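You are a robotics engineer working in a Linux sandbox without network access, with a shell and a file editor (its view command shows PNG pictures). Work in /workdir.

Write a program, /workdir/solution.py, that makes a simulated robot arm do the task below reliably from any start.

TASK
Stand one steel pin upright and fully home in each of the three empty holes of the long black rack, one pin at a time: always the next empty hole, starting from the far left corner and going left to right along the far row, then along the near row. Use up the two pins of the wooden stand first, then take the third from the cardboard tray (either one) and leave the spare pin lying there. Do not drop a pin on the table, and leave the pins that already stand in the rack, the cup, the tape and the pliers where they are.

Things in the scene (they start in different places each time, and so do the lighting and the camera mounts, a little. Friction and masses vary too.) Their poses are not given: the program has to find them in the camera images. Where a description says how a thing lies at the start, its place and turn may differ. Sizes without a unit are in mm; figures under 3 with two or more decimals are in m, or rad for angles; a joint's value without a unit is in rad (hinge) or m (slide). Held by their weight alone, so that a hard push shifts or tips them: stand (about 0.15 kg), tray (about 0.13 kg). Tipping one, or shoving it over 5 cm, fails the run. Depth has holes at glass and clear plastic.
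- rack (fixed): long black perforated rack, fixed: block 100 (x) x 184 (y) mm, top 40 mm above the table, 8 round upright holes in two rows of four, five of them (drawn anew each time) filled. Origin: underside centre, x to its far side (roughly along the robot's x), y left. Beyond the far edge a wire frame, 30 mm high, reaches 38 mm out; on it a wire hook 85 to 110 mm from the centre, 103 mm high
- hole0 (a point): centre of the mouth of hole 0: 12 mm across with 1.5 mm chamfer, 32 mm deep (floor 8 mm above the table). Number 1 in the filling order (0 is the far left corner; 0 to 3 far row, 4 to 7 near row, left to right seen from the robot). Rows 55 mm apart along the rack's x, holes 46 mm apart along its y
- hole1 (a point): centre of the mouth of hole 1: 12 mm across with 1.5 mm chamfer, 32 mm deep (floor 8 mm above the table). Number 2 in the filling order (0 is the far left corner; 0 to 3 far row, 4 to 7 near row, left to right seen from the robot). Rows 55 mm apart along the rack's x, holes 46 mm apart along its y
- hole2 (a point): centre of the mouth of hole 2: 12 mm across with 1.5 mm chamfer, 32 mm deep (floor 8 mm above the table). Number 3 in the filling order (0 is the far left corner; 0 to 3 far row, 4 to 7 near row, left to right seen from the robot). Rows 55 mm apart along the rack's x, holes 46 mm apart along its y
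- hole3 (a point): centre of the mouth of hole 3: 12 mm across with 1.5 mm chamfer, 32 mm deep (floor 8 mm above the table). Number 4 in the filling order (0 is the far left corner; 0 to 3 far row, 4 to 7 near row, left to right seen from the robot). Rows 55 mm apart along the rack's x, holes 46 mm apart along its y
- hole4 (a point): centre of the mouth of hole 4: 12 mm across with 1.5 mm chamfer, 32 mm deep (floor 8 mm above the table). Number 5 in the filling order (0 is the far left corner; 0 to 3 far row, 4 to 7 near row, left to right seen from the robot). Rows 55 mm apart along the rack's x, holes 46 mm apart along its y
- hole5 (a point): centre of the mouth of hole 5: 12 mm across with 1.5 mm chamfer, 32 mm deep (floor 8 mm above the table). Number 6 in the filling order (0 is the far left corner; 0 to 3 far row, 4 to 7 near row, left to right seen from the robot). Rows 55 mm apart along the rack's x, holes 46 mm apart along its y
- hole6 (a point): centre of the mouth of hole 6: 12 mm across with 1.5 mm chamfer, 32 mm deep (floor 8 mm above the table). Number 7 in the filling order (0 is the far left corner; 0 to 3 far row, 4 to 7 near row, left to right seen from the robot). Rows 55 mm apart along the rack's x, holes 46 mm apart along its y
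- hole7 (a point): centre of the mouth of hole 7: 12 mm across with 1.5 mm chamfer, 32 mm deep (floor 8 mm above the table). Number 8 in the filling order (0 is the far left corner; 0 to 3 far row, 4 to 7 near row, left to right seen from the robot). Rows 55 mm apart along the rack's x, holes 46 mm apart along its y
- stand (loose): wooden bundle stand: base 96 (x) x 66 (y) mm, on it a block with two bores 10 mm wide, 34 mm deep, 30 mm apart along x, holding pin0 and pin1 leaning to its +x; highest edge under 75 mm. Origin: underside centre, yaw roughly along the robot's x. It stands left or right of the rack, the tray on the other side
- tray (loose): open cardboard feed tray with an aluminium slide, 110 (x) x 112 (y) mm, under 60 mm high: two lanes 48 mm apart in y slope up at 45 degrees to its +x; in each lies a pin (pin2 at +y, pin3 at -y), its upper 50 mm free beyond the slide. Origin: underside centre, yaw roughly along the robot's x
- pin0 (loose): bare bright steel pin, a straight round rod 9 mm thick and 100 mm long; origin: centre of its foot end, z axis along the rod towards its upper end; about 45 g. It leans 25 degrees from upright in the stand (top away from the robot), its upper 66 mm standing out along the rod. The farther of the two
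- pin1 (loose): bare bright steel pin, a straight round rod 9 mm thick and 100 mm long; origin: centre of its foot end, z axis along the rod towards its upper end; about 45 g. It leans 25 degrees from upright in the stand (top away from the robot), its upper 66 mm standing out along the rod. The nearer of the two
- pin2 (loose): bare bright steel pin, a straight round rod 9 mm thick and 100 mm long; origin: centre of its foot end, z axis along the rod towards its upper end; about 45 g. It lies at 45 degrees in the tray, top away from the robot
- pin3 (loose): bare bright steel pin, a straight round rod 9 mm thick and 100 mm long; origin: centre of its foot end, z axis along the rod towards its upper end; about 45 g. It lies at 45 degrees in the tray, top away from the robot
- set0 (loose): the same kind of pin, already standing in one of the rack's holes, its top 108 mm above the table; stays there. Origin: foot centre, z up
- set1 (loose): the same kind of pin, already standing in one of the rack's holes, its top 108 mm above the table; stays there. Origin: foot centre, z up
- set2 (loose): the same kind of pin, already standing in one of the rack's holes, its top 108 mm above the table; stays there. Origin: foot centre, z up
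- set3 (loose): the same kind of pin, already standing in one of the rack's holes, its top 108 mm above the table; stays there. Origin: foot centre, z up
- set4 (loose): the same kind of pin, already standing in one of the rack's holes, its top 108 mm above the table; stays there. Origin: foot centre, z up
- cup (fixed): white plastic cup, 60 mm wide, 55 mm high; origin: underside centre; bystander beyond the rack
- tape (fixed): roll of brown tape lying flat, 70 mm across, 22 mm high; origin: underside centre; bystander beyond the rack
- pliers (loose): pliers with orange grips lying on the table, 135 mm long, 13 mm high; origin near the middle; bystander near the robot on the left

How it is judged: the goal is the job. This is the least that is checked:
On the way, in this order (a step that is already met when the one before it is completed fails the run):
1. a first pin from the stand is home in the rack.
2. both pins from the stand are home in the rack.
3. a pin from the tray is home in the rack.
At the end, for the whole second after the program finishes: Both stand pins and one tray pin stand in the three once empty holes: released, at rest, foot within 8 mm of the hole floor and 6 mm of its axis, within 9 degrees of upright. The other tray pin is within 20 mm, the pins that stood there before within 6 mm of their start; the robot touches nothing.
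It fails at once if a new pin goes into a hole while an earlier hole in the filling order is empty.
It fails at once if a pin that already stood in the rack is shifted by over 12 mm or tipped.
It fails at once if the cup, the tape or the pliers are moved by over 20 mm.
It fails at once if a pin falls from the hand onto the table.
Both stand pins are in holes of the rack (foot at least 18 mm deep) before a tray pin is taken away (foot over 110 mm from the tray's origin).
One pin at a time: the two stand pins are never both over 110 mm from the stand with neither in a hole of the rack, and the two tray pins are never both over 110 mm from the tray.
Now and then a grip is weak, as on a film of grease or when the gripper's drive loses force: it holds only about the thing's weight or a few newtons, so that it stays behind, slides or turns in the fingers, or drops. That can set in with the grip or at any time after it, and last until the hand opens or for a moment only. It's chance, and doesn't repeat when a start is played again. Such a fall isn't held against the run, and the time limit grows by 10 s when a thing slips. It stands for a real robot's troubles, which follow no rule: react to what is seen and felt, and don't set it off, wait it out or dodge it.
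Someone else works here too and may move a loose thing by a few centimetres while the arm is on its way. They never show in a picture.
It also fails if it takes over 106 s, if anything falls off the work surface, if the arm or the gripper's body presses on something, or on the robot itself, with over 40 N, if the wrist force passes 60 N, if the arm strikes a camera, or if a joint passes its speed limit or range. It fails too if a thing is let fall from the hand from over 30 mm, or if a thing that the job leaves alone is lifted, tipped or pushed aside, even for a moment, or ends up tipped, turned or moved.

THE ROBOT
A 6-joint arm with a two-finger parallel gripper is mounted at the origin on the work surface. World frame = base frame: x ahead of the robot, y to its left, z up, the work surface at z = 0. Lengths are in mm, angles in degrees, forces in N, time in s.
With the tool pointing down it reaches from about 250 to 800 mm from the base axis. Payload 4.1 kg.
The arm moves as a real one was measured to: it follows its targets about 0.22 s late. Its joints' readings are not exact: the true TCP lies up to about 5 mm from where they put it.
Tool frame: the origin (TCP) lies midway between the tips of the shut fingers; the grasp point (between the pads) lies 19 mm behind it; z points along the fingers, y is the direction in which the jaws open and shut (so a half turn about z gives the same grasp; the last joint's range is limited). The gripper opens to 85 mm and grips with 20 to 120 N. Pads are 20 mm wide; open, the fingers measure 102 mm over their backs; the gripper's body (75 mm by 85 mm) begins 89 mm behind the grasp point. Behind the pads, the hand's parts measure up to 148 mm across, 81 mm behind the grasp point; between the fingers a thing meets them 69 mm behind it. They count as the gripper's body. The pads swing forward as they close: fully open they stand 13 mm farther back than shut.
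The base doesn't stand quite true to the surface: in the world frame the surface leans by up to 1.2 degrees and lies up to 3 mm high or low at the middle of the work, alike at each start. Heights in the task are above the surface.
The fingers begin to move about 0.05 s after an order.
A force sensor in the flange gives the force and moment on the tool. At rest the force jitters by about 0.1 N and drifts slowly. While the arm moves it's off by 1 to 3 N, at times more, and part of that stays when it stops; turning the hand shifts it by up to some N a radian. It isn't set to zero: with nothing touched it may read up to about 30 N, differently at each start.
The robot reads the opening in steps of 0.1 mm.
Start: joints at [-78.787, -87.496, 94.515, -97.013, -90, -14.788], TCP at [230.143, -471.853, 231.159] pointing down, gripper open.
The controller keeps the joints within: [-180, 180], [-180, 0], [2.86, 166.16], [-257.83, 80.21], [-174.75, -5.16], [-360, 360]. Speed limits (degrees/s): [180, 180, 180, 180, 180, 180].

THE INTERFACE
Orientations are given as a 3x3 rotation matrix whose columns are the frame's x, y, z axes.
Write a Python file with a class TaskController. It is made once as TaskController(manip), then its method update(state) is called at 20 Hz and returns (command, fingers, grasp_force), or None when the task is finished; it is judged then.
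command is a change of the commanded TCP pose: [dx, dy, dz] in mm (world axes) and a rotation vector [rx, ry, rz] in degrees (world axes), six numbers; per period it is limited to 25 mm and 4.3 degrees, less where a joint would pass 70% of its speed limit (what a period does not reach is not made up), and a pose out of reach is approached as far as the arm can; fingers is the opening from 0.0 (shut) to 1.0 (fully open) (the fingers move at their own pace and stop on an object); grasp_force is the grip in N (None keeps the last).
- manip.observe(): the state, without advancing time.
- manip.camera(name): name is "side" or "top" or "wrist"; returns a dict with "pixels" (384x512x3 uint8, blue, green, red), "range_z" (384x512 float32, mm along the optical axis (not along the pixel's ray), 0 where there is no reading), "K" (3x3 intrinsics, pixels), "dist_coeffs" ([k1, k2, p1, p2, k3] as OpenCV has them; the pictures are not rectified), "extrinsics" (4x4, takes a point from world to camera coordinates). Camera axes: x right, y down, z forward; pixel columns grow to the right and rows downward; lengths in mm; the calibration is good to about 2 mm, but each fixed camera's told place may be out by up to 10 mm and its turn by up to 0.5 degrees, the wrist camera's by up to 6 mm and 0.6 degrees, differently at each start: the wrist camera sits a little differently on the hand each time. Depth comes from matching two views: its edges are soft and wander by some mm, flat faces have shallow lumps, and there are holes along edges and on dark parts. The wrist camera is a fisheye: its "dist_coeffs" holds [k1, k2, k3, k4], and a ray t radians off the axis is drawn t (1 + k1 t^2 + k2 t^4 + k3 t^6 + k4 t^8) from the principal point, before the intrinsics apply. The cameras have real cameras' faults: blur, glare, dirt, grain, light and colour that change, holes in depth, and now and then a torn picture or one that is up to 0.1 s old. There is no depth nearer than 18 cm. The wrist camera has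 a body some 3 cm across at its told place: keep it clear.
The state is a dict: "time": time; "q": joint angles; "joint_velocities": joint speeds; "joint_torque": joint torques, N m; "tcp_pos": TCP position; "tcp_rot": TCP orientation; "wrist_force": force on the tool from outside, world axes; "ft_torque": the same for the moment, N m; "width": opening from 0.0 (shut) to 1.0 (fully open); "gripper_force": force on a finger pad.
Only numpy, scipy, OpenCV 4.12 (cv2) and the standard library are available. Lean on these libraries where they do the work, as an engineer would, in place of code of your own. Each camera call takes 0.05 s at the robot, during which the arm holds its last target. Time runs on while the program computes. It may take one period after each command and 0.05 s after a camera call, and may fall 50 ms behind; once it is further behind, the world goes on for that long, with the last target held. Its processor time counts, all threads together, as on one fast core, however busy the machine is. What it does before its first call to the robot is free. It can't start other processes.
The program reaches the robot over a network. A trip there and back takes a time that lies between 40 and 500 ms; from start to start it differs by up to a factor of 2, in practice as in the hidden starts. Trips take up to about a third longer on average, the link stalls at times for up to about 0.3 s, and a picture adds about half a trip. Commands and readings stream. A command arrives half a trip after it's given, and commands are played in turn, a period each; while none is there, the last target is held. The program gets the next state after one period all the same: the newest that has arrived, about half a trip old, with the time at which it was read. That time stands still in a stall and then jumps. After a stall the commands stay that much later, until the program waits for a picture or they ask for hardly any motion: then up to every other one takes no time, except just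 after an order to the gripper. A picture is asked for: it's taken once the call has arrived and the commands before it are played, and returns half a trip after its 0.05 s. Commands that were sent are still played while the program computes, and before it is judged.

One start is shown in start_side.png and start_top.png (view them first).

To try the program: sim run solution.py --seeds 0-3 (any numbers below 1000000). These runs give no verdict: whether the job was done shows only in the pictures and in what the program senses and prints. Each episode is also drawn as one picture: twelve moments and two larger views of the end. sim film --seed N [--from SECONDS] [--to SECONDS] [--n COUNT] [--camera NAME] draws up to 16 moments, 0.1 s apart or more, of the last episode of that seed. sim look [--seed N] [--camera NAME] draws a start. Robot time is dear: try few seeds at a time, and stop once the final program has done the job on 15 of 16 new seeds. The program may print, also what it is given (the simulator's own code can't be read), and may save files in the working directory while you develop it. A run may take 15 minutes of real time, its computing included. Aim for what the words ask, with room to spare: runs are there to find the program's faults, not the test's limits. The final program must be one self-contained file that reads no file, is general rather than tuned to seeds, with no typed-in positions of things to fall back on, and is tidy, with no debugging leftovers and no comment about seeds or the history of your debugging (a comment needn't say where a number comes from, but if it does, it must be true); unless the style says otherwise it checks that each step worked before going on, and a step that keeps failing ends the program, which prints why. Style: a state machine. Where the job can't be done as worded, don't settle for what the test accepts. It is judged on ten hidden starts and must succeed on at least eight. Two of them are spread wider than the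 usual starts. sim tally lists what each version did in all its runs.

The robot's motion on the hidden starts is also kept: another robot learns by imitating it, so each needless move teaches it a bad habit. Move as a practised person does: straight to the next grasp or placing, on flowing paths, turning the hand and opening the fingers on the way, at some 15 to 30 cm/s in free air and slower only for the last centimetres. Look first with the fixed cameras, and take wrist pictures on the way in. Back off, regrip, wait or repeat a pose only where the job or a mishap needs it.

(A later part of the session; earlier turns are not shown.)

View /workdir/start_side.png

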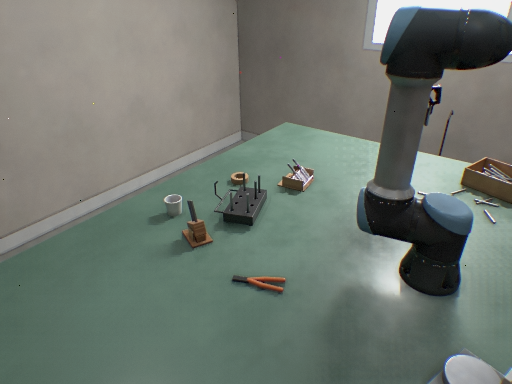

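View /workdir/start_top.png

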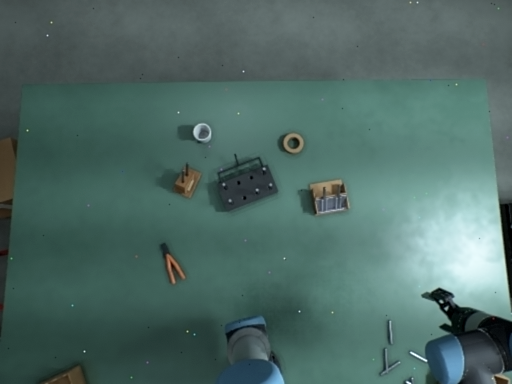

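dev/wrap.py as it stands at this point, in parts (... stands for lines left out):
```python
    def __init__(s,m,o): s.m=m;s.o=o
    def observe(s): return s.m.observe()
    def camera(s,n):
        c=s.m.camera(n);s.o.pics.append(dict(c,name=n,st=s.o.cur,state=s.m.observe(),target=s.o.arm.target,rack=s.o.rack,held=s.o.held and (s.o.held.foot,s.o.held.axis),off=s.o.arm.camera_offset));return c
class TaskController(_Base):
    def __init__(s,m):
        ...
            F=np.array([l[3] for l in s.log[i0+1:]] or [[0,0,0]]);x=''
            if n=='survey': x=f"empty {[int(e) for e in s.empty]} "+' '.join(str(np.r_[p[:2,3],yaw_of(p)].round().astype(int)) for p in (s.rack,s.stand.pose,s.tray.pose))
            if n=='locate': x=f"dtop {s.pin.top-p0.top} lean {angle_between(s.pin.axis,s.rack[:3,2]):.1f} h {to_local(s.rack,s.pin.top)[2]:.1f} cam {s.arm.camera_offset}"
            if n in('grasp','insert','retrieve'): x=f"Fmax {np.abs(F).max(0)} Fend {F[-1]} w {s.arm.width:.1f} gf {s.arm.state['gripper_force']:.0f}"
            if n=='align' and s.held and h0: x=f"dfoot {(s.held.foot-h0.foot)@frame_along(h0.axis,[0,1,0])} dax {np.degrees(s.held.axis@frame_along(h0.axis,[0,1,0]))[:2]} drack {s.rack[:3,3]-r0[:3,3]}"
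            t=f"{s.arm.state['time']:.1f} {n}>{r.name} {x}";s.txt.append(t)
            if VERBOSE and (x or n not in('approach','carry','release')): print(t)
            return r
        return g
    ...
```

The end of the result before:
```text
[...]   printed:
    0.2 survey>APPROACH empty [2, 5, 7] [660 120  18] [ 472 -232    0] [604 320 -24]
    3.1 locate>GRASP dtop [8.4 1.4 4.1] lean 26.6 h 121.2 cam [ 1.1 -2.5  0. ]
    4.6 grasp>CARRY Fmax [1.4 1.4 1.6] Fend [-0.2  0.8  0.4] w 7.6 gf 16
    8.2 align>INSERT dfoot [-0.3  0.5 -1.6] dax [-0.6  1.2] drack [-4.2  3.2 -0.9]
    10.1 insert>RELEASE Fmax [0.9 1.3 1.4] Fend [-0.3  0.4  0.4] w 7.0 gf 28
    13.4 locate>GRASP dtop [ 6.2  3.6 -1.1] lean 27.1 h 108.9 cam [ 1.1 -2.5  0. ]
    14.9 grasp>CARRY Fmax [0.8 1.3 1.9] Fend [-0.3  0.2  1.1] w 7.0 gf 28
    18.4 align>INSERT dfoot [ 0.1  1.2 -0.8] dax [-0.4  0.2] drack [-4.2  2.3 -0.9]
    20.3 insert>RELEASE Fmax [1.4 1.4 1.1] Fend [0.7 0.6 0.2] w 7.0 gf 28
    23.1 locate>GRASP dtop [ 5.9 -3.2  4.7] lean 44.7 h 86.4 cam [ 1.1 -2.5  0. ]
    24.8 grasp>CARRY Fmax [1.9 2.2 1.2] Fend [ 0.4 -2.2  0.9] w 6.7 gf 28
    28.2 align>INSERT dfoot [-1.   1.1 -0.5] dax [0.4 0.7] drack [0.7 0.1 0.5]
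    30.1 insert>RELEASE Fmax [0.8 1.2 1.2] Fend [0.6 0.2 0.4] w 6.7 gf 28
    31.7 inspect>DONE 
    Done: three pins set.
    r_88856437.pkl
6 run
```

```bash
cd /workdir; cat > dev/a4.py <<'E'
from u import *
import sys;sys.path.insert(0,'.')
from solution import *
o=[]
for f in ('88816392','88818055'):
    P,L,T=pickle.load(open(f'data/r_{f}.pkl','rb'))
    for c in P:
        if c['st']!='align':continue
        s=c['state'];W=((cloud(c)-s['tcp_pos'])@s['tcp_rot']-c['off'])
        ft,ax=c['held'];Q=(W-ft)@frame_along(ax,[0,1,0]);q=Q.reshape(-1,3);q=q[(abs(q[:,1])<8)&(abs(q[:,0])<40)]
        z=lambda im:cv2.resize(im[150:250,220:280],None,fx=4,fy=4,interpolation=cv2.INTER_NEAREST)
        o.append(np.hstack([z(c['pixels']),z(hcol(Q[...,2],-40)),scat([q[:,[0,2]]],-20,-30,40,100,4)]))
sheet(o,3)
P,L,T=pickle.load(open('data/r_88840107.pkl','rb'))
for l in L[-48:]: print(l[0],l[1]['time'],l[1]['tcp_pos'],round(l[1]['width']*85,1),round(l[1]['gripper_force'],1),l[3])
for f in glob.glob('data/r_*'):
    P,L,T=pickle.load(open(f,'rb'))
    print(f,[(l[1]['time'],round(l[1]['gripper_force'],1)) for l in L if l[0] in('carry','align','insert') and l[1]['gripper_force']<20][:20])
P,L,T=pickle.load(open('data/r_88818055.pkl','rb'))
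for l in L:
    if 9.6<l[1]['time']<11: print(l[0],l[1]['time'],l[1]['tcp_pos'],l[2][2,3].round(1),round(l[1]['gripper_force'],1),l[3])
E
python3 dev/a4.py; sim film --seed 6 --from 6 --to 8.4 --n 12 --camera wrist
```

View /workdir/pics/a.png

```text
grasp 4.8083 [644.18 283.18 155.37] 32.0 0.0 [ 0.05 -0.35 -0.45]
grasp 4.8583 [644.25 283.34 155.36] 32.0 0.0 [-0.01 -0.31 -0.39]
grasp 4.8667 [644.26 283.35 155.36] 32.0 0.0 [-0.05 -0.01 -0.32]
grasp 4.9167 [644.3  283.45 155.36] 32.0 0.0 [-0.1  -0.18 -0.56]
grasp 4.9917 [644.35 283.51 155.35] 32.0 0.0 [-0.12 -0.01 -0.66]
grasp 5.0417 [644.37 283.55 155.35] 32.0 0.0 [-0.23  0.09 -0.75]
grasp 5.0917 [644.39 283.56 155.32] 32.0 0.0 [-0.45 -0.27 -0.4 ]
grasp 5.125 [644.43 283.58 155.24] 32.0 0.0 [ 0.19 -0.48 -0.8 ]
grasp 5.2 [644.67 283.58 154.68] 32.0 0.0 [-0.51 -0.32 -0.43]
grasp 5.2583 [645.08 283.57 153.53] 32.0 0.0 [-0.4   0.05 -0.66]
grasp 5.3083 [645.52 283.57 151.9 ] 32.0 0.0 [-0.25  0.07 -0.61]
grasp 5.35 [645.91 283.58 150.09] 32.0 0.0 [ 0.11 -0.19 -0.54]
grasp 5.4083 [646.32 283.56 146.54] 32.0 0.0 [ 0.07 -0.3  -0.13]
grasp 5.4417 [646.32 283.52 143.95] 32.0 0.0 [0.41 0.24 0.08]
grasp 5.4917 [646.09 283.47 139.69] 32.0 0.0 [ 0.04 -1.41  0.93]
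grasp 5.55 [645.36 283.43 134.25] 32.0 0.0 [-0.74 -1.02  1.69]
grasp 5.6 [644.55 283.31 129.47] 32.0 0.0 [-1.45 -0.92  0.32]
grasp 5.6583 [643.42 283.2  123.82] 32.0 0.0 [-0.7  -0.13  0.63]
grasp 5.6917 [642.73 283.13 120.64] 32.0 0.0 [-2.27  0.13  0.9 ]
grasp 5.75 [641.5  283.01 115.32] 32.0 0.0 [-2.47 -0.25  0.12]
grasp 5.8 [640.5  282.93 111.22] 32.0 0.0 [-2.4  -0.9  -0.45]
grasp 5.8417 [639.76 282.86 108.34] 32.0 0.0 [-1.93 -0.91 -0.72]
grasp 5.8917 [639.09 282.79 105.65] 32.0 0.0 [-0.77 -1.21 -1.04]
grasp 5.9583 [638.47 282.74 103.24] 32.0 0.0 [-1.44 -0.51 -0.15]
grasp 6.0083 [638.24 282.73 102.17] 32.0 0.0 [-1.63 -0.55 -0.64]
grasp 6.05 [638.05 282.71 101.49] 32.0 0.0 [-1.62 -0.53 -0.02]
grasp 6.1083 [637.91 282.69 100.9 ] 24.9 0.0 [-1.89 -0.49 -0.01]
grasp 6.15 [637.84 282.69 100.64] 18.7 0.0 [-1.66 -0.27 -0.1 ]
grasp 6.1833 [637.81 282.68 100.49] 13.7 0.1 [-1.85 -0.31  0.14]
carry 6.225 [637.86 282.53 100.42] 7.6 15.3 [-0.74 -3.3   1.65]
carry 6.3083 [637.83 282.72 100.41] 6.8 28.2 [-1.72 -0.52  2.04]
carry 6.3583 [637.84 282.72 100.4 ] 6.8 28.3 [-1.33 -0.21  2.33]
carry 6.4083 [637.84 282.72 100.39] 6.8 28.1 [-1.15  0.15  1.23]
carry 6.4417 [637.85 282.74 100.34] 6.8 28.2 [-0.95  0.05  1.73]
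carry 6.5083 [637.8  282.72 100.27] 8.6 3.9 [-1.22 -0.07  0.17]
carry 6.5583 [637.75 282.71 100.17] 8.7 1.9 [-1.6  -0.43 -0.15]
carry 6.6 [637.74 282.69 100.14] 8.8 1.7 [-1.39 -0.15 -0.03]
carry 6.6583 [637.74 282.68 100.22] 8.8 1.7 [-1.74 -0.47 -0.7 ]
carry 6.7 [637.91 282.68 100.54] 8.8 1.7 [-1.65 -0.34 -1.15]
carry 6.7167 [638.03 282.68 100.75] 8.8 1.7 [-1.68 -0.33 -0.65]
carry 6.8083 [639.39 282.81 103.51] 8.7 1.9 [-1.11 -0.63 -0.16]
carry 6.8583 [640.85 282.98 106.41] 8.7 2.0 [-1.33 -1.04 -0.94]
carry 6.9083 [642.87 283.2  110.36] 8.7 2.0 [-2.06 -1.82 -1.7 ]
carry 6.9417 [644.5  283.36 113.51] 8.7 2.0 [-1.57  0.16 -0.08]
carry 7.0083 [648.2  283.73 120.76] 8.6 2.0 [-2.65 -0.22 -0.7 ]
carry 7.05 [650.65 283.97 125.76] 8.5 2.0 [-2.26  0.23 -0.27]
carry 7.1 [653.51 284.24 132.11] 6.7 0.0 [-2.21 -0.05 -0.3 ]
carry 7.15 [656.05 284.49 138.68] 0.3 0.0 [-1.2  -1.12 -0.27]
data/r_88816392.pkl []
data/r_88818055.pkl []
data/r_88811839.pkl [(6.1167, 5.1)]
data/r_88856437.pkl [(4.6333, 16.1)]
data/r_88812414.pkl []
data/r_88840107.pkl [(6.225, 15.3), (6.5083, 3.9), (6.5583, 1.9), (6.6, 1.7), (6.6583, 1.7), (6.7, 1.7), (6.7167, 1.7), (6.8083, 1.9), (6.8583, 2.0), (6.9083, 2.0), (6.9417, 2.0), (7.0083, 2.0), (7.05, 2.0), (7.1, 0.0), (7.15, 0.0)]
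data/r_88705323.pkl []
data/r_88704210.pkl [(4.4083, 16.6)]
insert 9.6417 [646.53  52.28 101.5 ] 80.3 26.5 [ 0.71 -0.41  0.88]
insert 9.6917 [646.54  52.31 100.15] 77.8 26.5 [ 0.67 -0.68  0.75]
insert 9.7417 [646.57  52.33  98.66] 75.3 26.5 [ 0.24 -0.94  0.81]
insert 9.8 [646.59  52.38  96.63] 73.2 26.5 [ 0.53 -1.12  0.88]
insert 9.85 [646.61  52.42  94.65] 71.8 26.5 [ 0.06 -1.2   0.54]
insert 9.8917 [646.62  52.44  92.85] 71.2 26.5 [-0.65 -1.08  0.96]
insert 9.9417 [646.63  52.46  90.58] 71.1 26.5 [ 0.43 -0.49  0.7 ]
insert 10.0 [646.65  52.51  87.85] 71.1 26.5 [-0.08 -0.98  0.76]
insert 10.05 [646.67  52.55  85.44] 71.1 26.5 [-1.29 -0.42  0.08]
insert 10.1 [646.69  52.59  83.  ] 71.1 26.5 [-0.23  0.05 -0.1 ]
insert 10.1333 [646.7   52.62  81.37] 71.1 26.5 [ 0.04 -0.38  0.38]
insert 10.1833 [646.7   52.66  78.98] 71.1 26.5 [0.01 0.05 0.5 ]
insert 10.2333 [646.69  52.69  76.82] 71.1 26.5 [ 0.36  0.86 -0.03]
insert 10.275 [646.68  52.72  75.3 ] 71.1 26.5 [-0.18 -0.19 -0.15]
insert 10.3333 [646.71  52.73  73.75] 71.1 27.3 [-1.33 -0.64  6.91]
insert 10.375 [647.11  52.65  73.6 ] 71.6 27.6 [-2.99 -0.25 11.15]
insert 10.425 [647.37  52.61  73.48] 72.7 28.0 [-4.37 -0.13 14.49]
insert 10.475 [647.52  52.58  73.39] 75.4 28.2 [-5.54 -0.33 16.85]
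insert 10.55 [647.66  52.56  73.32] 79.4 28.4 [-5.9  -0.34 18.7 ]
insert 10.6 [647.71  52.55  73.3 ] 84.5 28.5 [-5.92 -0.48 18.97]
insert 10.6417 [647.73  52.54  73.28] 90.0 28.5 [-6.15 -0.31 19.4 ]
insert 10.7 [647.76  52.54  73.26] 95.5 28.5 [-6.3  -0.17 19.8 ]
insert 10.7417 [647.77  52.54  73.28] 101.0 28.5 [-6.43 -0.32 19.4 ]
insert 10.7917 [647.71  52.55  73.32] 106.5 28.5 [-5.94 -0.35 17.58]
insert 10.8417 [647.54  52.59  73.48] 111.9 27.9 [-4.68 -0.53 13.11]
insert 10.8917 [647.15  52.65  73.88] 117.1 27.0 [-2.73 -0.16  4.33]
insert 10.9417 [646.72  52.69  74.87] 121.4 26.6 [ 0.45  0.04 -0.61]
insert 10.9917 [646.6   52.66  77.29] 124.2 26.6 [ 0.5   0.77 -0.82]
picture: /workdir/pics/part_0_6.png
```

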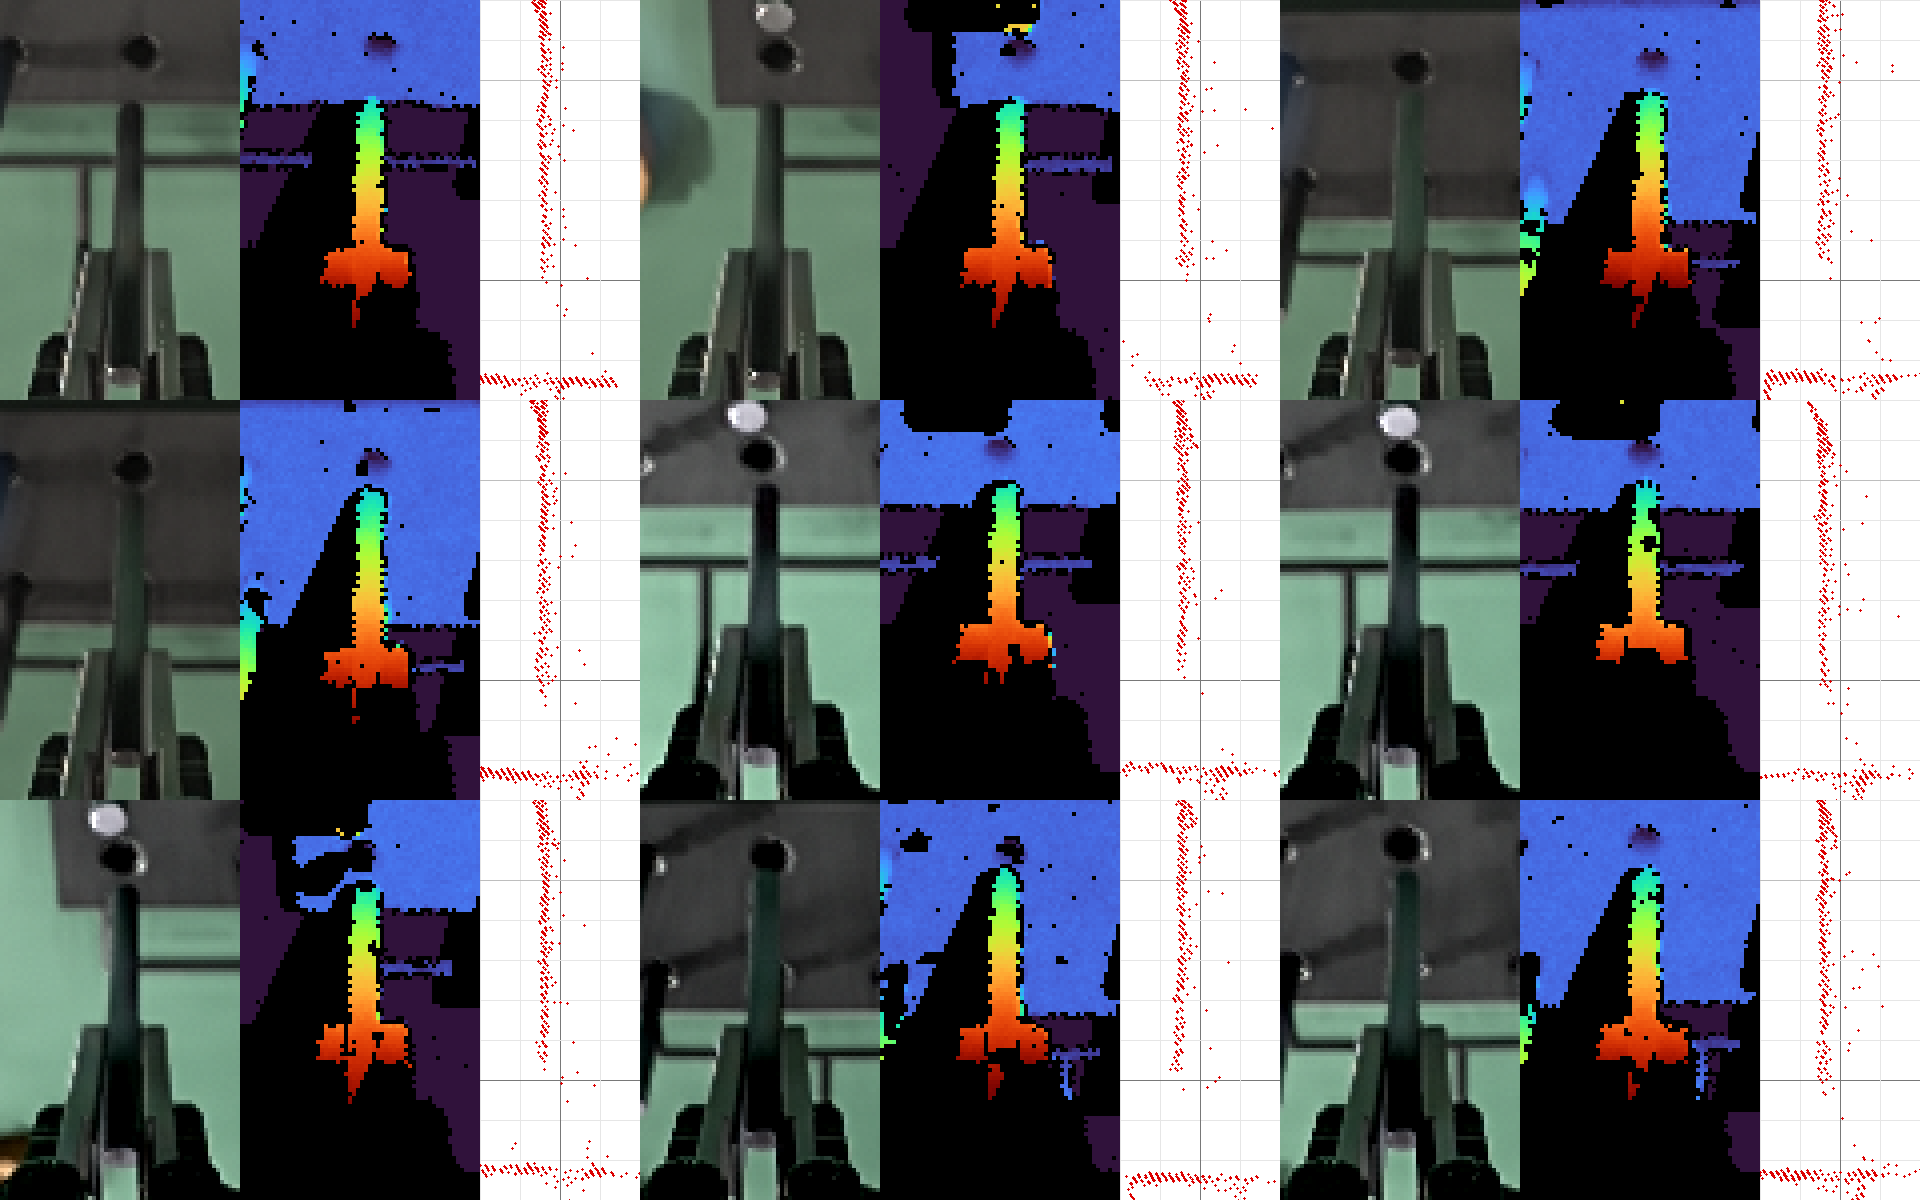

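```bash
cd /workdir; cat > dev/ed1.py <<'E'
s=open('solution.py').read()
def rep(a,b):
    global s
    assert s.count(a)==1,a
    s=s.replace(a,b)
def block(a,b,new):
    global s
    i=s.index(a);j=s.index(b,i) if b else len(s)
    s=s[:i]+new+s[j:]
rep("from scipy.spatial.transform","from scipy.sparse.csgraph import connected_components\nfrom scipy.spatial import KDTree\nfrom scipy.spatial.transform")
block("GRIP_FORCE = 25.0","# Motion",'''GRIP_FORCE = 20.0          # light, so that a blocked pin slides in the fingers
CORNER_GRIP_FORCE = 60.0
FIRM = 12.0                # pad force below which a grip counts as weak
ELBOW_SPANS = (195, 780)   # comfortable distances from the shoulder to the wrist

''')
rep("@dataclass\nclass Pin:","@dataclass(eq=False)\nclass Pin:")
rep("-92, 92)\n",'''-92, 92)
RACK_WIRES = np.vstack([slab(50, 32, 90, 32, -80, 80), slab(85, 103, 112, 103, -4, 4)])
''')
block("    def cloud(self, picture):","    def _fit_table",'''    def cloud(self, picture):
        """Points in the camera frame, and their colours."""
        depth = picture["range_z"].ravel()[self.used]
        valid = depth > 0
        colours = cv2.blur(picture["pixels"], (3, 3)).reshape(-1, 3)[self.used[valid]]
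        return self.rays[valid] * depth[valid, None], colours


class View:
    """One depth picture as world points, with the table's frame as that picture shows it."""

    def __init__(self, cloud, colours, camera, tool):
        self.eye = camera[:3, 3]
        self.tool = tool
        points = to_world(camera, cloud)
        x, y, z = points.T
        wanted = (x > 180) & (x < 900) & (np.abs(y) < 620) & (z > -40) & (z < 260)
        self.points, self.colours = points[wanted], colours[wanted]
        self.table = self._fit_table()
        self.levelled = to_local(self.table, self.points)

''')
rep("self.used = np.linalg.norm(pixels - matrix[:2, 2], axis=1) < 1.1 * matrix[0, 0]","self.used = np.flatnonzero(np.linalg.norm(pixels - matrix[:2, 2], axis=1) < 1.1 * matrix[0, 0])")
rep("def fit_rack(",'''def seen_empty(view, rack, hole):
    """Whether the camera sees right through the place of a pin in that hole."""
    pin = standing_pin(hole).moved(rack)
    along, radial = pin.coordinates(view.points[view.levelled[:, 2] > RACK_TOP + 10])
    if np.sum((radial < 12) & (along < PIN_LENGTH + 3)) > 8:
        return False
    sight = Pin(view.eye, unit(pin.at(75) - view.eye))
    distance = np.linalg.norm(pin.at(75) - view.eye)
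    along, radial = sight.coordinates(view.points)
    return np.sum((along > distance + 20) & (radial < 4 * along / distance)) > 8


def fit_rack(''')
rep("def with_pins(",'''def standing_pin(hole):
    return Pin(HOLES[hole] - HOLE_DEPTH * UP, UP)


def with_pins(''')
block("def fit_rod(","    if len(points) < 30",'''def fit_rod(points, eye, guess, start, stop, gate):
    """Fit a cylinder to the points within `gate` of the stretch start..stop of a guessed pin.

    Returns the pin, not shifted along its axis, or None if no rod is seen there.
    """
    along, radial = guess.coordinates(points)
    points = points[(along > start) & (along < stop) & (radial < gate)]
''')
rep("np.cross(guess.axis, view.eye - ","np.cross(guess.axis, eye - ")
block("def seen_span(","def camera_offset(",'''def seen_ends(points, pin):
    """Where, along a pin, the points on it begin and end; lone points don't count."""
    along, radial = pin.coordinates(points)
    along = np.sort(along[(radial < PIN_RADIUS + 1.2) & (along > -40) & (along < PIN_LENGTH + 20)])
    neighbours = np.searchsorted(along, along + 2.5) - np.searchsorted(along, along - 2.5)
    along = along[neighbours >= 0.4 * np.median(neighbours)]
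    return along[0], np.percentile(along, 98.5)


def locate_pin(view, guess, free_length):
    """A pin that sticks out of its holder at about the guessed place, or None."""
    pin = fit_rod(view.points, view.eye, guess, PIN_LENGTH - free_length + 8, PIN_LENGTH - 4, gate=13)
    if pin is None or angle_between(pin.axis, guess.axis) > 10:
        return None
    pin = Pin(pin.at(seen_ends(view.points, pin)[1] - PIN_LENGTH), pin.axis)
    return pin if abs(pin.top[2] - guess.top[2]) < 5 else None


def unexplained(view, parts):
    """Which points stand above the table and belong to none of the parts, given as (pose, shape)."""
    free = view.levelled[:, 2] > 4
    corner, size, cell = -130, 130, 2.0
    for pose, shape in parts:
        roof = cv2.dilate(height_map(shape, corner, (size, size), cell), np.ones((5, 5)))
        local = to_local(pose, view.points[free])
        row, column = np.clip((local[:, :2] - corner) / cell, 0, size - 1).astype(int).T
        free[free] = local[:, 2] > roof[row, column] + 3.5
    return free


def locate_held_pin(view, held, parts):
    """The pin in the fingers, in the tool frame, and how far it seems to have slid in; or None.

    The pads keep it in the tool's xz plane, where it may have turned away from `held`.
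    """
    points = to_local(view.tool, view.points[unexplained(view, parts)])
    points = points[(np.abs(points[:, 1]) < 8) & (points[:, 2] > 4) & (np.linalg.norm(points, axis=1) < 110)]
    pivot = (-10 * UP - held.foot) @ held.axis
    axes = Rotation.from_euler("y", np.arange(-60, 61, 4)[:, None], degrees=True).apply(held.axis)
    guesses = [Pin(held.at(pivot) - pivot * axis + [shift, 0, 0], axis)
               for axis in axes for shift in (-8, -4, 0, 4, 8, 12)]
    guess = max(guesses, key=lambda pin: np.sum(np.exp(-(pin.coordinates(points)[1] / 5) ** 2)))
    pin = fit_rod(points, to_local(view.tool, view.eye), guess, 3, pivot - 19, gate=10)
    return None if pin is None else (pin, seen_ends(points, pin)[0])


def find_stray_pin(view, parts):
    """A pin that lies apart from the known parts, or None."""
    blue, green, red = view.colours.astype(float).T
    points = view.points[unexplained(view, parts) & (view.levelled[:, 2] < 115)
                         & ~((red > 1.25 * green) & (red > 1.5 * blue))]     # steel is not orange
    if len(points) < 60:
        return None
    tree = KDTree(points)
    labels = connected_components(tree.sparse_distance_matrix(tree, 5.0), directed=False)[1]
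    sizes = np.bincount(labels)
    for label in np.argsort(-sizes)[:np.sum(sizes >= 40)]:
        line = cv2.fitLine(points[labels == label].astype(np.float32), cv2.DIST_HUBER, 0, 0.01, 0.01)
        axis, centre = line.astype(float).reshape(2, 3)
        pin = fit_rod(points, view.eye, Pin(centre - axis * PIN_LENGTH / 2, axis), 0, PIN_LENGTH, gate=9)
        if pin is None:
            continue
        pin = Pin(pin.at(np.mean(seen_ends(points, pin)) - PIN_LENGTH / 2), pin.axis)
        first, last = seen_ends(points, pin)
        along, radial = pin.coordinates(points)
        around = radial[(along > first) & (along < last) & (radial < 13)]
        if abs(last - first - PIN_LENGTH + 3) < 12 and np.mean(around < PIN_RADIUS + 2) > 0.8:
            return Pin(pin.at((first + last - PIN_LENGTH) / 2), pin.axis)
    return None


''')
block("def grasp_pose(","def upright_pose",'''def grasp_pose(pin, jaw_axis, depth, slant, behind_tcp=15.0):
    """Tool pose whose axis crosses the pin at a slant, `depth` below the pin's top."""
    rotation = frame_along(pin.axis, jaw_axis)
    rotation = frame_along(-rotation @ leaning(-slant), rotation[:, 1])
    return make_pose(rotation, pin.at(PIN_LENGTH - depth) + behind_tcp * rotation[:, 2])


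''')
block("def within_easy_reach(","class Arm:",'''def strain(pose):
    """How far a tool pose lies outside the arm's comfortable reach (link lengths of a UR5e)."""
    wrist = to_world(pose, [0, 0, -308])
    bearing = np.arctan2(wrist[1], wrist[0]) - np.arcsin(133 / max(np.hypot(*wrist[:2]), 133))
    outwards = np.array([np.cos(bearing), np.sin(bearing), 0])
    wrist -= 100 * unit(np.cross(pose[:3, 2], np.cross(UP, outwards)))
    span = np.hypot(wrist @ outwards, wrist[2] - 162)
    return max(ELBOW_SPANS[0] - span, span - ELBOW_SPANS[1], 0)


def in_the_way(points, pose, opening):
    """How many points the hand would meet on coming straight down to a pose."""
    hit = np.zeros(len(points), bool)
    for height in range(0, 101, 10):
        x, y, z = to_local(shifted(pose, height * UP), points).T
        pads = (z < 0) & (np.abs(x) < PAD_HALF_WIDTH + 1) & (np.abs(y) < opening / 2 + 10)
        links = (z < -38) & (np.abs(x) < 21) & (np.abs(y) < np.minimum(opening / 2 - 0.55 * z, 76))
        body = (z < -100) & (np.abs(x) < 42) & (np.abs(y) < 76)
        hit |= pads | links | body
    return np.sum(hit)


@dataclass
class StrayGrasp:
    pin: Pin            # with its top at the end that is gripped
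    pose: np.ndarray
    by_corners: bool    # of the pads, which is all that reaches a pin lying flat


def plan_stray_grasp(view, stray):
    """The free, reachable grasp of a stray pin that turns the hand least, or None."""
    along, radial = stray.coordinates(view.points)
    own = (radial < PIN_RADIUS + 3) & (along > -8) & (along < PIN_LENGTH + 8)
    obstacles = view.points[~own & (view.levelled[:, 2] > 4) & (view.levelled[:, 2] < 125)]
    options = []
    for pin in (stray, Pin(stray.top, -stray.axis)):
        jaw_axis = unit(np.cross(UP, pin.axis)) if pin.axis[2] < 0.98 else np.array([0.0, 1, 0])
        by_corners = to_local(view.table, pin.top)[2] < 35 or pin.axis[2] < 0.3
        if by_corners:
            pose = grasp_pose(pin, jaw_axis, depth=22, slant=45, behind_tcp=-5)
        else:
            pose = grasp_pose(pin, jaw_axis, depth=17, slant=33)
        if (pose[2, 2] < -0.6 and jaw_axis[1] > -0.7 and strain(pose) < 10
                and in_the_way(obstacles, shifted(pose, 4 * UP), RELEASE_OPENING) < 12):
            options.append(StrayGrasp(pin, pose, by_corners))
    return max(options, key=lambda grasp: grasp.pose[:3, 1] @ view.tool[:3, 1], default=None)


''')
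rep("        self._force_zero = np.zeros(3)\n","        self._force_zero = np.zeros(3)\n        self._tool_in_camera = manip.camera(\"wrist\")[\"extrinsics\"] @ self.pose\n")
rep("        return abs(self.width - 2 * PIN_RADIUS) < 3\n",'''        return 2.5 < self.width < 2 * PIN_RADIUS + 3

    def grips_firmly(self):
        return self.holds_pin() and self.state["gripper_force"] > FIRM
''')
block("        cloud = self._lenses","        # Every command",'''        cloud, colours = self._lenses[camera_name].cloud(picture)
        camera, tool = np.linalg.inv(picture["extrinsics"]), self.pose
        if camera_name == "wrist":
            tool = camera @ self._tool_in_camera
            if self.camera_offset is None and abs(self.width - APPROACH_OPENING) < 2:
                near = to_local(self._tool_in_camera, cloud[cloud[:, 2] < 230])
                self.camera_offset = camera_offset(near, self.width)
            if self.camera_offset is not None:
                camera = shifted(camera, -tool[:3, :3] @ self.camera_offset)
''')
rep("return View(cloud, camera)","return View(cloud, colours, camera, tool)")
block("class State(Enum):",None,'''class State(Enum):
    SURVEY = auto()
    APPROACH = auto()
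    LOCATE = auto()
    REACH = auto()
    GRIP = auto()
    CARRY = auto()
    ALIGN = auto()
    INSERT = auto()
    RELEASE = auto()
    INSPECT = auto()
    SEARCH = auto()
    RETRIEVE = auto()
    DONE = auto()


class GiveUp(Exception):
    """The job can't go on; the message says why."""


class TaskController:
    """A state machine: each state is a generator that yields commands and returns the next state.

    SURVEY, then for each pin APPROACH, LOCATE, REACH, GRIP, CARRY, ALIGN, INSERT and RELEASE,
    then INSPECT. A lost pin leads through SEARCH and RETRIEVE back to GRIP.
    """

    def __init__(self, manip):
        cv2.setNumThreads(1)
        self.manip = manip
        self.arm = None
        self.commands = self.run()
        self.failures = Counter()
        self.stand, self.tray = make_stand(), make_tray()
        self.rack = None
        self.landmarks = []     # holes that were filled from the start
        self.empty = []         # holes still to fill, in order
        self.filled = []        # holes filled by the robot
        self.seat = None        # the pin to take, in its holder's frame; None once it has strayed
        self.pin = None         # the same pin, in the world
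        self.held = None        # the same pin once gripped, in the tool frame
        self.pushed = False     # whether the held pin has been pushed against something

    def update(self, state):
        if self.arm is None:
            self.arm = Arm(self.manip, state)
        self.arm.state = state
        return next(self.commands, None)

    def run(self):
        state = State.SURVEY
        try:
            while state is not State.DONE:
                state = yield from getattr(self, state.name.lower())()
            print("Done: three pins set.")
        except GiveUp as reason:
            print(f"Stopped in {state.name}: {reason}.")

    # ------------------------------------------------------------ bookkeeping

    def failed(self, reason, allowed=3):
        """Count a failure against the hole that is being filled."""
        key = (reason, len(self.filled))
        self.failures[key] += 1
        if self.failures[key] > allowed:
            raise GiveUp(reason)
        print(f"{self.arm.state['time']:.1f} s: {reason}; trying again.")
        return self.failures[key]

    @property
    def holder(self):
        return self.stand if len(self.filled) < 2 else self.tray

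    @property
    def rack_part(self):
        pins = [standing_pin(hole) for hole in self.landmarks + self.filled]
        return self.rack, with_pins(np.vstack([RACK_BODY, RACK_WIRES]), pins)

    @property
    def parts(self):
        """(pose, shape) of the rack and both holders, without the pin that is being handled."""
        return [self.rack_part] + [
            (holder.pose, with_pins(holder.body, [pin for pin in holder.pins if pin is not self.seat]))
            for holder in (self.stand, self.tray)]

    def vacate_seat(self):
        if self.seat is not None:
            self.holder.pins.remove(self.seat)
        self.seat = None

    def count_pin_as_set(self):
        self.vacate_seat()
        self.filled.append(self.empty.pop(0))
        return State.APPROACH if self.empty else State.INSPECT

    def last_pin_missing(self, view):
        """Whether the hole filled last is seen to be empty; if so it is the next to fill again."""
        if not (self.filled and seen_empty(view, self.rack, self.filled[-1])):
            return False
        self.empty.insert(0, self.filled.pop())
        self.seat = None
        self.failed("the pin did not stay in its hole")
        return True

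    def update_rack(self, view):
        rough = match_shape(view, RACK_BODY, near=self.rack)
        exact = None if rough is None else fit_rack(view, rough, self.landmarks)
        if exact is None:
            self.rack = view.table @ flat_pose(*self.rack[:2, 3], yaw_of(self.rack))
            exact = fit_rack(view, self.rack, self.landmarks)
        if exact is not None:
            self.rack = exact
        return exact is not None

    def find_seated_pin(self, view):
        holder = self.holder
        pose = match_shape(view, holder.shape, near=holder.pose, known=[(self.rack, RACK_BODY)], cell=3.0)
        if pose is None:
            return None
        holder.pose = pose
        return locate_pin(view, self.seat.moved(pose), holder.free_length)

    # ------------------------------------------------------------ poses and paths

    def height(self, point):
        return to_local(self.rack, point)[2]

    def raised(self, pose, height, point=(0, 0, 0)):
        """The pose, lifted if need be until a point of the tool is that high above the table."""
        return shifted(pose, max(height - self.height(to_world(pose, point)), 0) * UP)

    def pick_poses(self):
        """The grasp of the seated pin, and the lookout on the way to it."""
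        options = []
        for slant in (25, 29, 33, 37, 41):
            grasp = grasp_pose(self.pin, self.holder.pose[:3, 1], self.holder.grip_depth, slant)
            back = 0.6 * self.pin.axis - grasp[:3, 2]
            rise = max(self.height(self.pin.top) + 30, TRAVEL_HEIGHT - 8) - self.height(grasp[:3, 3])
            options.append((grasp, shifted(grasp, back * rise / back[2])))
        return min(options, key=lambda poses: strain(poses[1]))

    def hole_pose(self, height):
        """Tool pose that has the held pin upright, its foot that far above the next hole's mouth."""
        mouth = to_world(self.rack, HOLES[self.empty[0]])
        options = [upright_pose(self.held, self.rack @ flat_pose(0, 0, yaw), mouth)
                   for yaw in sorted(range(-90, 91, 10), key=abs)]
        return shifted(min(options, key=strain), height * self.rack[:3, 2])

    def travel(self, goal, opening=APPROACH_OPENING):
        """Take the empty hand to a pose above the pins, opening it once it is clear of them."""
        arm = self.arm
        path = [Waypoint(goal)]
        if self.height(arm.target[:3, 3]) < TRAVEL_HEIGHT - 15:
            path.insert(0, Waypoint(self.raised(arm.target, TRAVEL_HEIGHT + 8), blend=34))
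        for pose in plan_path(arm.target, path, np.zeros(3)):
            if self.height(arm.pose[:3, 3]) > TRAVEL_HEIGHT - 20:
                arm.opening = opening
            yield arm.command(pose)
        arm.opening = opening

    # ------------------------------------------------------------ states

    def survey(self):
        """Find the rack, its empty holes, the stand and the tray with the fixed cameras."""
        evidence = np.zeros(len(HOLES))
        for camera in ("top", "side", "top", "side", "top"):
            view = self.arm.look(camera)
            rack = match_shape(view, RACK_BODY)
            if rack is not None:
                self.rack = rack
                evidence += pin_evidence(view, rack)
                known = [(rack, RACK_BODY)]
                for holder in (self.stand, self.tray):
                    if holder.pose is None:
                        holder.pose = match_shape(view, holder.shape, known=known)
                    if holder.pose is not None:
                        known.append((holder.pose, holder.body))
                order = np.argsort(evidence).tolist()
                clear = evidence[order[PINS_TO_SET]] - evidence[order[PINS_TO_SET - 1]] > 0.4
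                if clear and len(known) == 3:
                    self.empty, self.landmarks = sorted(order[:PINS_TO_SET]), sorted(order[PINS_TO_SET:])
                    return State.APPROACH
            yield from self.arm.hold(PERIOD)
        raise GiveUp("the fixed cameras don't show the stand, the tray and a rack with three empty holes")

    def approach(self):
        """Go to the lookout for the next pin: the stand's nearer one, or the tray's nearer the rack."""
        holder = self.holder
        if holder is self.tray and self.seat is None:
            holder.pins.sort(key=lambda pin: np.linalg.norm(pin.moved(holder.pose).top - self.rack[:3, 3]))
        self.seat = holder.pins[0]
        self.pin = self.seat.moved(holder.pose)
        yield from self.travel(self.pick_poses()[1])
        return State.LOCATE

    def locate(self):
        """Find the pin exactly; its holder may have been moved meanwhile."""
        yield from self.arm.hold(0.25)
        view = self.arm.look("wrist")
        if self.update_rack(view) and self.last_pin_missing(view):
            return State.SEARCH
        if self.arm.camera_offset is None:
            self.failed("the wrist camera does not show the fingertips")
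            return State.LOCATE
        pin = self.find_seated_pin(view)
        if pin is None:
            misses = self.failed(f"the pin is not to be seen in the {self.holder.name}", allowed=5)
            return State.SEARCH if misses == 3 else State.APPROACH
        self.pin = pin
        return State.REACH

    def reach(self):
        """Line the fingers up with the pin while they are above it, and slide them around it."""
        arm = self.arm
        grasp, lookout = self.pick_poses()
        way_out = lookout[:3, 3] - grasp[:3, 3]
        aside = np.linalg.norm(np.cross(arm.target[:3, 3] - grasp[:3, 3], unit(way_out)))
        entry = shifted(grasp, np.interp(aside, [8, 25], [0.66, 0.95]) * way_out)
        arm.zero_force()
        if (yield from arm.move([Waypoint(entry, blend=14), Waypoint(grasp, NEAR_SPEED)],
                                until=lambda: np.linalg.norm(arm.force) > 12)):
            self.failed("the fingers met something on the way to the pin")
            return State.APPROACH
        return State.GRIP

    def grip(self):
        """Shut the fingers and check that they hold the pin firmly."""
        arm = self.arm
        yield from arm.hold(0.15)
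        arm.opening = 0.0
        if (yield from arm.hold(1.5, until=arm.grips_firmly)):
            self.held, self.pushed = self.pin.moved(np.linalg.inv(arm.target)), False
            return State.CARRY
        arm.opening = RELEASE_OPENING
        if arm.holds_pin():
            self.failed("the grip is weak")
            yield from arm.hold(1.5, until=lambda: arm.width > RELEASE_OPENING - 2)
            return State.GRIP
        self.failed("the fingers missed the pin")
        return State.APPROACH if self.seat else State.SEARCH

    def carry(self):
        """Draw the pin out along its axis, and turn it upright on the way to the hole."""
        arm, foot = self.arm, self.held.foot
        start, hover = arm.target, self.hole_pose(HOVER)
        drawn = shifted(start, self.holder.draw * self.pin.axis if self.seat else 25 * UP)
        path = [Waypoint(drawn, DRAW_SPEED, blend=16),
                Waypoint(self.raised(drawn, TRAVEL_HEIGHT, foot), blend=40),
                Waypoint(self.raised(hover, TRAVEL_HEIGHT, foot), blend=45),
                Waypoint(hover, DRAW_SPEED)]
        slipped = False
        for pose in plan_path(start, path, foot):
            slipped |= not arm.grips_firmly()
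            barely_drawn = np.linalg.norm(pose[:3, 3] - start[:3, 3]) < 40
            left_behind = not arm.holds_pin() and np.linalg.norm(arm.pose[:3, 3] - start[:3, 3]) < 60
            if self.seat and slipped and (barely_drawn or left_behind):
                arm.opening = RELEASE_OPENING
                self.failed(f"the grip gave way at the {self.holder.name}")
                return State.APPROACH
            if not arm.holds_pin():
                self.failed("the pin slipped out of the fingers")
                return State.SEARCH
            # A pin that may have turned is looked at before it goes down among the others.
            if slipped and np.linalg.norm(pose[:2, 3] - hover[:2, 3]) < 8:
                break
            yield arm.command(pose)
        return State.ALIGN

    def align(self):
        """Measure the held pin and the rack in one picture."""
        arm = self.arm
        arm.grip = GRIP_FORCE
        yield from arm.hold(0.25)
        view = arm.look("wrist")
        if not arm.holds_pin():
            self.failed("the pin slipped out of the fingers")
            return State.SEARCH
        found = locate_held_pin(view, self.held, [self.rack_part]) if self.update_rack(view) else None
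        if found is None:
            if self.failed("the held pin or the rack is not to be seen", allowed=5) > 1:
                yield from arm.move([Waypoint(shifted(arm.target, 15 * UP))])
            return State.ALIGN
        # The foot end shows only roughly, and a hole in the depth picture can hide it, so the
        # length known from the grasp stands unless the pin has plainly slid.
        pin, slid_in = found
        self.held = Pin(pin.at(slid_in), pin.axis) if slid_in < -4 or (self.pushed and slid_in > 5) else pin
        return State.INSERT

    def insert(self):
        """Lower the pin, slowly through the mouth, until it is home or meets resistance."""
        arm, foot = self.arm, self.held.foot
        entry = self.hole_pose(8)
        if np.linalg.norm(entry[:2, 3] - arm.target[:2, 3]) > 25 or angle_between(entry[:3, 2], arm.target[:3, 2]) > 6:
            self.failed("the pin is far out of line with the hole")
            above = max(self.height(to_world(arm.target, foot)) - RACK_TOP, HOVER + 10)
            yield from arm.move([Waypoint(self.hole_pose(above), DRAW_SPEED, blend=10),
                                 Waypoint(self.hole_pose(HOVER), DRAW_SPEED)], foot)
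            return State.ALIGN

        def resisted():
            return arm.force[2] > 7 or np.linalg.norm(arm.force) > 20

        # A steeply slanted hand lets go a little early to stay above the neighbouring pins.
        gap = 1 if angle_between(self.held.axis, -UP) < 39 else 6
        path = [Waypoint(entry, NEAR_SPEED, blend=4), Waypoint(self.hole_pose(-6), 25),
                Waypoint(self.hole_pose(gap - HOLE_DEPTH), 55)]
        arm.zero_force()
        if not (yield from arm.move(path, foot, until=lambda: resisted() or not arm.holds_pin())):
            yield from arm.hold(1.5, until=lambda: arm.arrived(6) or resisted())
        if not arm.holds_pin():
            self.failed("the pin slipped out of the fingers")
            return State.SEARCH
        blocked = resisted()
        if blocked:
            yield from arm.ease_off()
        if RACK_TOP - self.height(to_world(arm.pose, foot)) > HOLE_DEPTH - 14:
            return State.RELEASE
        self.pushed = True
        yield from arm.move([Waypoint(self.hole_pose(HOVER), NEAR_SPEED)])
        self.failed("the pin did not go into the hole")
        return State.ALIGN

    def release(self):
        arm = self.arm
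        arm.opening = RELEASE_OPENING
        if not (yield from arm.hold(2.0, until=lambda: arm.width > 2 * PIN_RADIUS + 1)):
            raise GiveUp("the fingers don't open")
        return self.count_pin_as_set()

    def inspect(self):
        """Lift the hand off the last pin and check that all three stand."""
        yield from self.travel(self.raised(self.arm.target, TRAVEL_HEIGHT + 8), RELEASE_OPENING)
        yield from self.arm.hold(0.15)
        view = self.arm.look("wrist")
        if self.update_rack(view) and self.last_pin_missing(view):
            return State.SEARCH
        if any(seen_empty(view, self.rack, hole) for hole in self.filled):
            raise GiveUp("a hole that was filled is empty again")
        return State.DONE

    def search(self):
        """Look for a lost pin in the hole, in its holder and lying about, starting where it was lost."""
        arm = self.arm
        arm.opening = max(arm.opening, RELEASE_OPENING)
        lost_at, rack = arm.pose[:2, 3], self.rack[:2, 3]
        for spot in (lost_at, rack + [90, 0], self.holder.pose[:2, 3] + [60, 0], lost_at - [120, 0]):
            spot = spot + [50, 0]
            spot = unit(spot) * np.clip(np.linalg.norm(spot), 380, 740)
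            yield from self.travel(make_pose(frame_along(-UP, [0, 1, 0]), [*spot, TRAVEL_HEIGHT + 40]))
            yield from arm.hold(0.3)
            view = arm.look("wrist")
            if self.update_rack(view):
                in_hole = standing_pin(self.empty[0]).moved(self.rack)
                if locate_pin(view, in_hole, PIN_LENGTH - HOLE_DEPTH):
                    return self.count_pin_as_set()
            if self.seat and self.find_seated_pin(view):
                return State.APPROACH
            stray = find_stray_pin(view, self.parts)
            grasp = stray and plan_stray_grasp(view, stray)
            if grasp:
                self.vacate_seat()
                yield from self.travel(self.raised(grasp.pose, TRAVEL_HEIGHT), RELEASE_OPENING)
                return State.RETRIEVE
            if stray:
                self.failed("the hand can't get at the lost pin", allowed=2)
        raise GiveUp("the lost pin is nowhere to be seen")

    def retrieve(self):
        """Look again from above the stray pin, and bring the fingers down around its end."""
        arm = self.arm
        yield from arm.hold(0.3)
        view = arm.look("wrist")
        self.update_rack(view)
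        stray = find_stray_pin(view, self.parts)
        grasp = stray and plan_stray_grasp(view, stray)
        if not grasp:
            self.failed("the lost pin is not where it was seen")
            return State.SEARCH
        self.pin = grasp.pin
        goal = shifted(grasp.pose, 8 * UP) if grasp.by_corners else grasp.pose
        yield from arm.move([Waypoint(self.raised(goal, TRAVEL_HEIGHT - 10), blend=10), Waypoint(goal, DRAW_SPEED)])
        if grasp.by_corners:
            # Feel for the surface that the pin lies on, then keep the pads just off it.
            yield from arm.hold(1.5, until=lambda: arm.arrived(1))
            arm.zero_force()
            if (yield from arm.move([Waypoint(shifted(goal, -20 * UP), 7)], until=lambda: arm.force[2] > 4)):
                yield from arm.move([Waypoint(shifted(goal, (arm.pose[2, 3] + 1.5 - goal[2, 3]) * UP))])
            yield from arm.hold(0.3)
            arm.grip = CORNER_GRIP_FORCE
        return State.GRIP
''')
rep("        blocked = resisted()\n        if blocked:","        if resisted():")
rep("NEAR_SPEED = 110.0","DRAW_SPEED = 170.0\nNEAR_SPEED = 120.0")
rep("    def look(self",'''    def ease_off(self):
        """Take the target straight back to where an obstacle has stopped the tool."""
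        start, back = self.target, self.pose[:3, 3] - self.target[:3, 3]
        yield from self.follow([shifted(start, share * back) for share in (0.5, 1)])

    def look(self''')
open('solution.py','w').write(s)
E
cp solution.py dev/v1.py; python3 dev/ed1.py; sed -i "s/n in('grasp','insert','retrieve')/n in('insert','retrieve')/; s/('approach','carry','release')/('approach','carry','release','reach','grip')/; s/target=s.o.arm.target/target=s.o.arm and s.o.arm.target/; s/off=s.o.arm.camera_offset/off=s.o.arm and s.o.arm.camera_offset/" dev/wrap.py
cat > dev/a5.py <<'E'
from u import *
import sys,time;sys.path.insert(0,'.')
from solution import *
D=pickle.load(open(sorted(glob.glob('data/s_*'))[0],'rb'));M=D['wrist']['extrinsics']@make_pose(D['state']['tcp_rot'],D['state']['tcp_pos'])
for f in sorted(glob.glob('data/r_*')):
    P,L,T=pickle.load(open(f,'rb'));C=TaskController(None);off=None;print(f)
    for c in P:
        cl,co=Lens(c).cloud(c);cam=np.linalg.inv(c['extrinsics']);tool=cam@M
        if c['st']=='locate':
            o=camera_offset(to_local(M,cl[cl[:,2]<230]),32);off=o if off is None else off
        if c['name']=='wrist' and off is not None: cam=shifted(cam,-tool[:3,:3]@(off if c['off'] is None else c['off']))
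        v=View(cl,co,cam,tool)
        if c['st']=='survey':
            class A: look=lambda s,n:v;hold=lambda s,t:iter([1])
            C.arm=A();next(C.survey(),None)
            if not C.empty: C.empty=eval(T[0].split('empty ')[1].split(']')[0]+']');C.landmarks=[i for i in range(8) if i not in C.empty];print('survey',c['name'],C.rack is None or pin_evidence(v,C.rack),C.stand.pose is None,C.tray.pose is None)
        if c['st'] in('locate','inspect') and C.seat: C.count_pin_as_set()
        if c['st']=='locate':
            C.seat=C.holder.pins[0];r=C.update_rack(v);p=C.find_seated_pin(v);t=time.time();s0=C.seat;C.seat=None;st=find_stray_pin(v,C.parts);C.seat=s0
            print(' loc',o,r,p and to_local(v.table,p.top)[2].round(1),[h for h in range(8) if seen_empty(v,C.rack,h)],C.empty,st,round(time.time()-t,2))
        if c['st']=='align':
            t=time.time();r=C.update_rack(v);h=Pin(*c['held']);p,sl=locate_held_pin(v,h,[C.rack_part]);print('    al',r,(p.foot-h.foot)@frame_along(h.axis,[0,1,0]),round(sl,1),round(time.time()-t,2))
        if c['st']=='inspect': print(' insp',C.update_rack(v),pin_evidence(v,C.rack),[h for h in range(8) if seen_empty(v,C.rack,h)])
E
OPENBLAS_NUM_THREADS=1 python3 dev/a5.py
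```

```text
data/r_88704210.pkl
 loc [-3.34  1.95  0.  ] True 121.5 [4] [1, 4, 7] None 0.02
    al True [-0.96 -0.2  -1.69] 6.9 0.03
 loc [-3.28  1.85  0.  ] True 109.2 [4, 7] [4, 7] None 0.01
    al True [-1.25 -0.33 -1.69] 4.7 0.03
 loc [-3.26  2.07  0.  ] True 85.7 [] [7] None 0.02
    al True [-2.03  0.18 -1.68] 3.2 0.03
 insp True [1.   1.   1.   0.54 1.   1.   1.   1.  ] []
data/r_88705323.pkl
 loc [-2.79 -3.44  0.  ] True 122.3 [2, 4] [1, 2, 4] None 0.03
    al True [-0.07  0.19 -1.69] 9.8 0.03
 loc [-2.72 -3.61  0.  ] True 109.4 [2, 4] [2, 4] None 0.03
    al True [-0.47 -0.06 -1.69] 3.8 0.03
 loc [-2.65 -3.53  0.  ] True 86.5 [4] [4] None 0.02
    al True [-0.02 -0.23 -2.17] 5.4 0.03
 insp True [0.71 1.   1.   0.86 1.   1.   1.   1.  ] []
data/r_88811839.pkl
 loc [4.27 2.1  0.  ] False 121.2 [] [0, 3, 6] None 0.03
    al True [-0.54  1.38 -1.69] 5.2 0.03
 loc [4.44 2.15 0.  ] False 108.2 [] [3, 6] None 0.03
    al True [ 0.22  1.46 -1.69] 4.2 0.03
 loc [4.43 2.   0.  ] True 86.5 [6] [6] None 0.02
    al True [ 0.36  1.19 -1.69] 3.3 0.03
 insp True [1.   1.   0.43 0.62 1.   1.   1.   1.  ] []
data/r_88812414.pkl
survey top [0.   0.89 0.   1.   1.   0.22 0.   1.  ] False False
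 loc [0.12 0.55 0.  ] True 121.8 [0, 2] [0, 2, 6] None 0.02
    al True [-0.19  0.11 -1.69] 4.6 0.03
 loc [0.07 0.57 0.  ] True 108.7 [2] [2, 6] None 0.03
    al True [-0.15  0.02 -1.69] 3.4 0.03
 loc [0.12 0.46 0.  ] True 86.5 [] [6] None 0.02
    al True [ 0.55 -0.57 -2.17] 3.6 0.03
 insp True [1.   1.   0.66 0.93 1.   1.   1.   1.  ] []
data/r_88816392.pkl
 loc [-4.15  2.07  0.  ] True 121.4 [1, 3, 5] [1, 3, 5] None 0.02
    al True [ 0.28  0.59 -1.69] 4.0 0.03
 loc [-4.2   1.96  0.  ] True 108.3 [3, 5] [3, 5] None 0.02
    al True [-0.16  0.62 -1.69] 4.2 0.03
 loc [-4.14  1.79  0.  ] True 85.8 [5] [5] None 0.02
    al True [-0.32  1.1  -1.68] 5.6 0.03
    al True [-0.51  0.04 -1.71] -0.8 0.03
 insp True [1.   0.53 0.87 1.   1.   1.   1.   1.  ] []
data/r_88818055.pkl
 loc [1.08 0.43 0.  ] True 121.4 [1, 3, 6] [1, 3, 6] None 0.03
    al True [-0.54  0.7  -1.69] 3.5 0.03
    al True [ 0.07 -0.17 -1.71] -0.4 0.03
 loc [1.04 0.58 0.  ] True 109.2 [3, 6] [3, 6] None 0.02
    al True [-0.18  0.53 -1.69] 5.7 0.03
 loc [1.11 0.23 0.  ] True 86.7 [6] [6] None 0.01
    al True [-1.52  0.51 -1.68] 4.2 0.03
    al True [-0.14  0.45 -1.77] 1.6 0.03
 insp True [1.   1.   0.54 0.5  1.   1.   1.   1.  ] []
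data/r_88840107.pkl
 loc [-0.26  2.06  0.  ] True 121.4 [0, 1, 3] [0, 1, 3] None 0.04
data/r_88856437.pkl
 loc [-0.46 -0.99  0.  ] True 121.2 [5, 7] [2, 5, 7] None 0.02
    al True [-0.29  0.5  -1.68] 3.4 0.03
 loc [-0.57 -0.87  0.  ] True 109.1 [5, 7] [5, 7] None 0.02
    al True [ 0.17  1.21 -1.69] 12.1 0.03
 loc [-0.48 -0.93  0.  ] False 86.5 [] [7] None 0.03
    al True [-1.02  1.05 -1.69] 4.5 0.03
 insp True [1.   1.   1.   0.59 1.   1.   1.   1.  ] []
```

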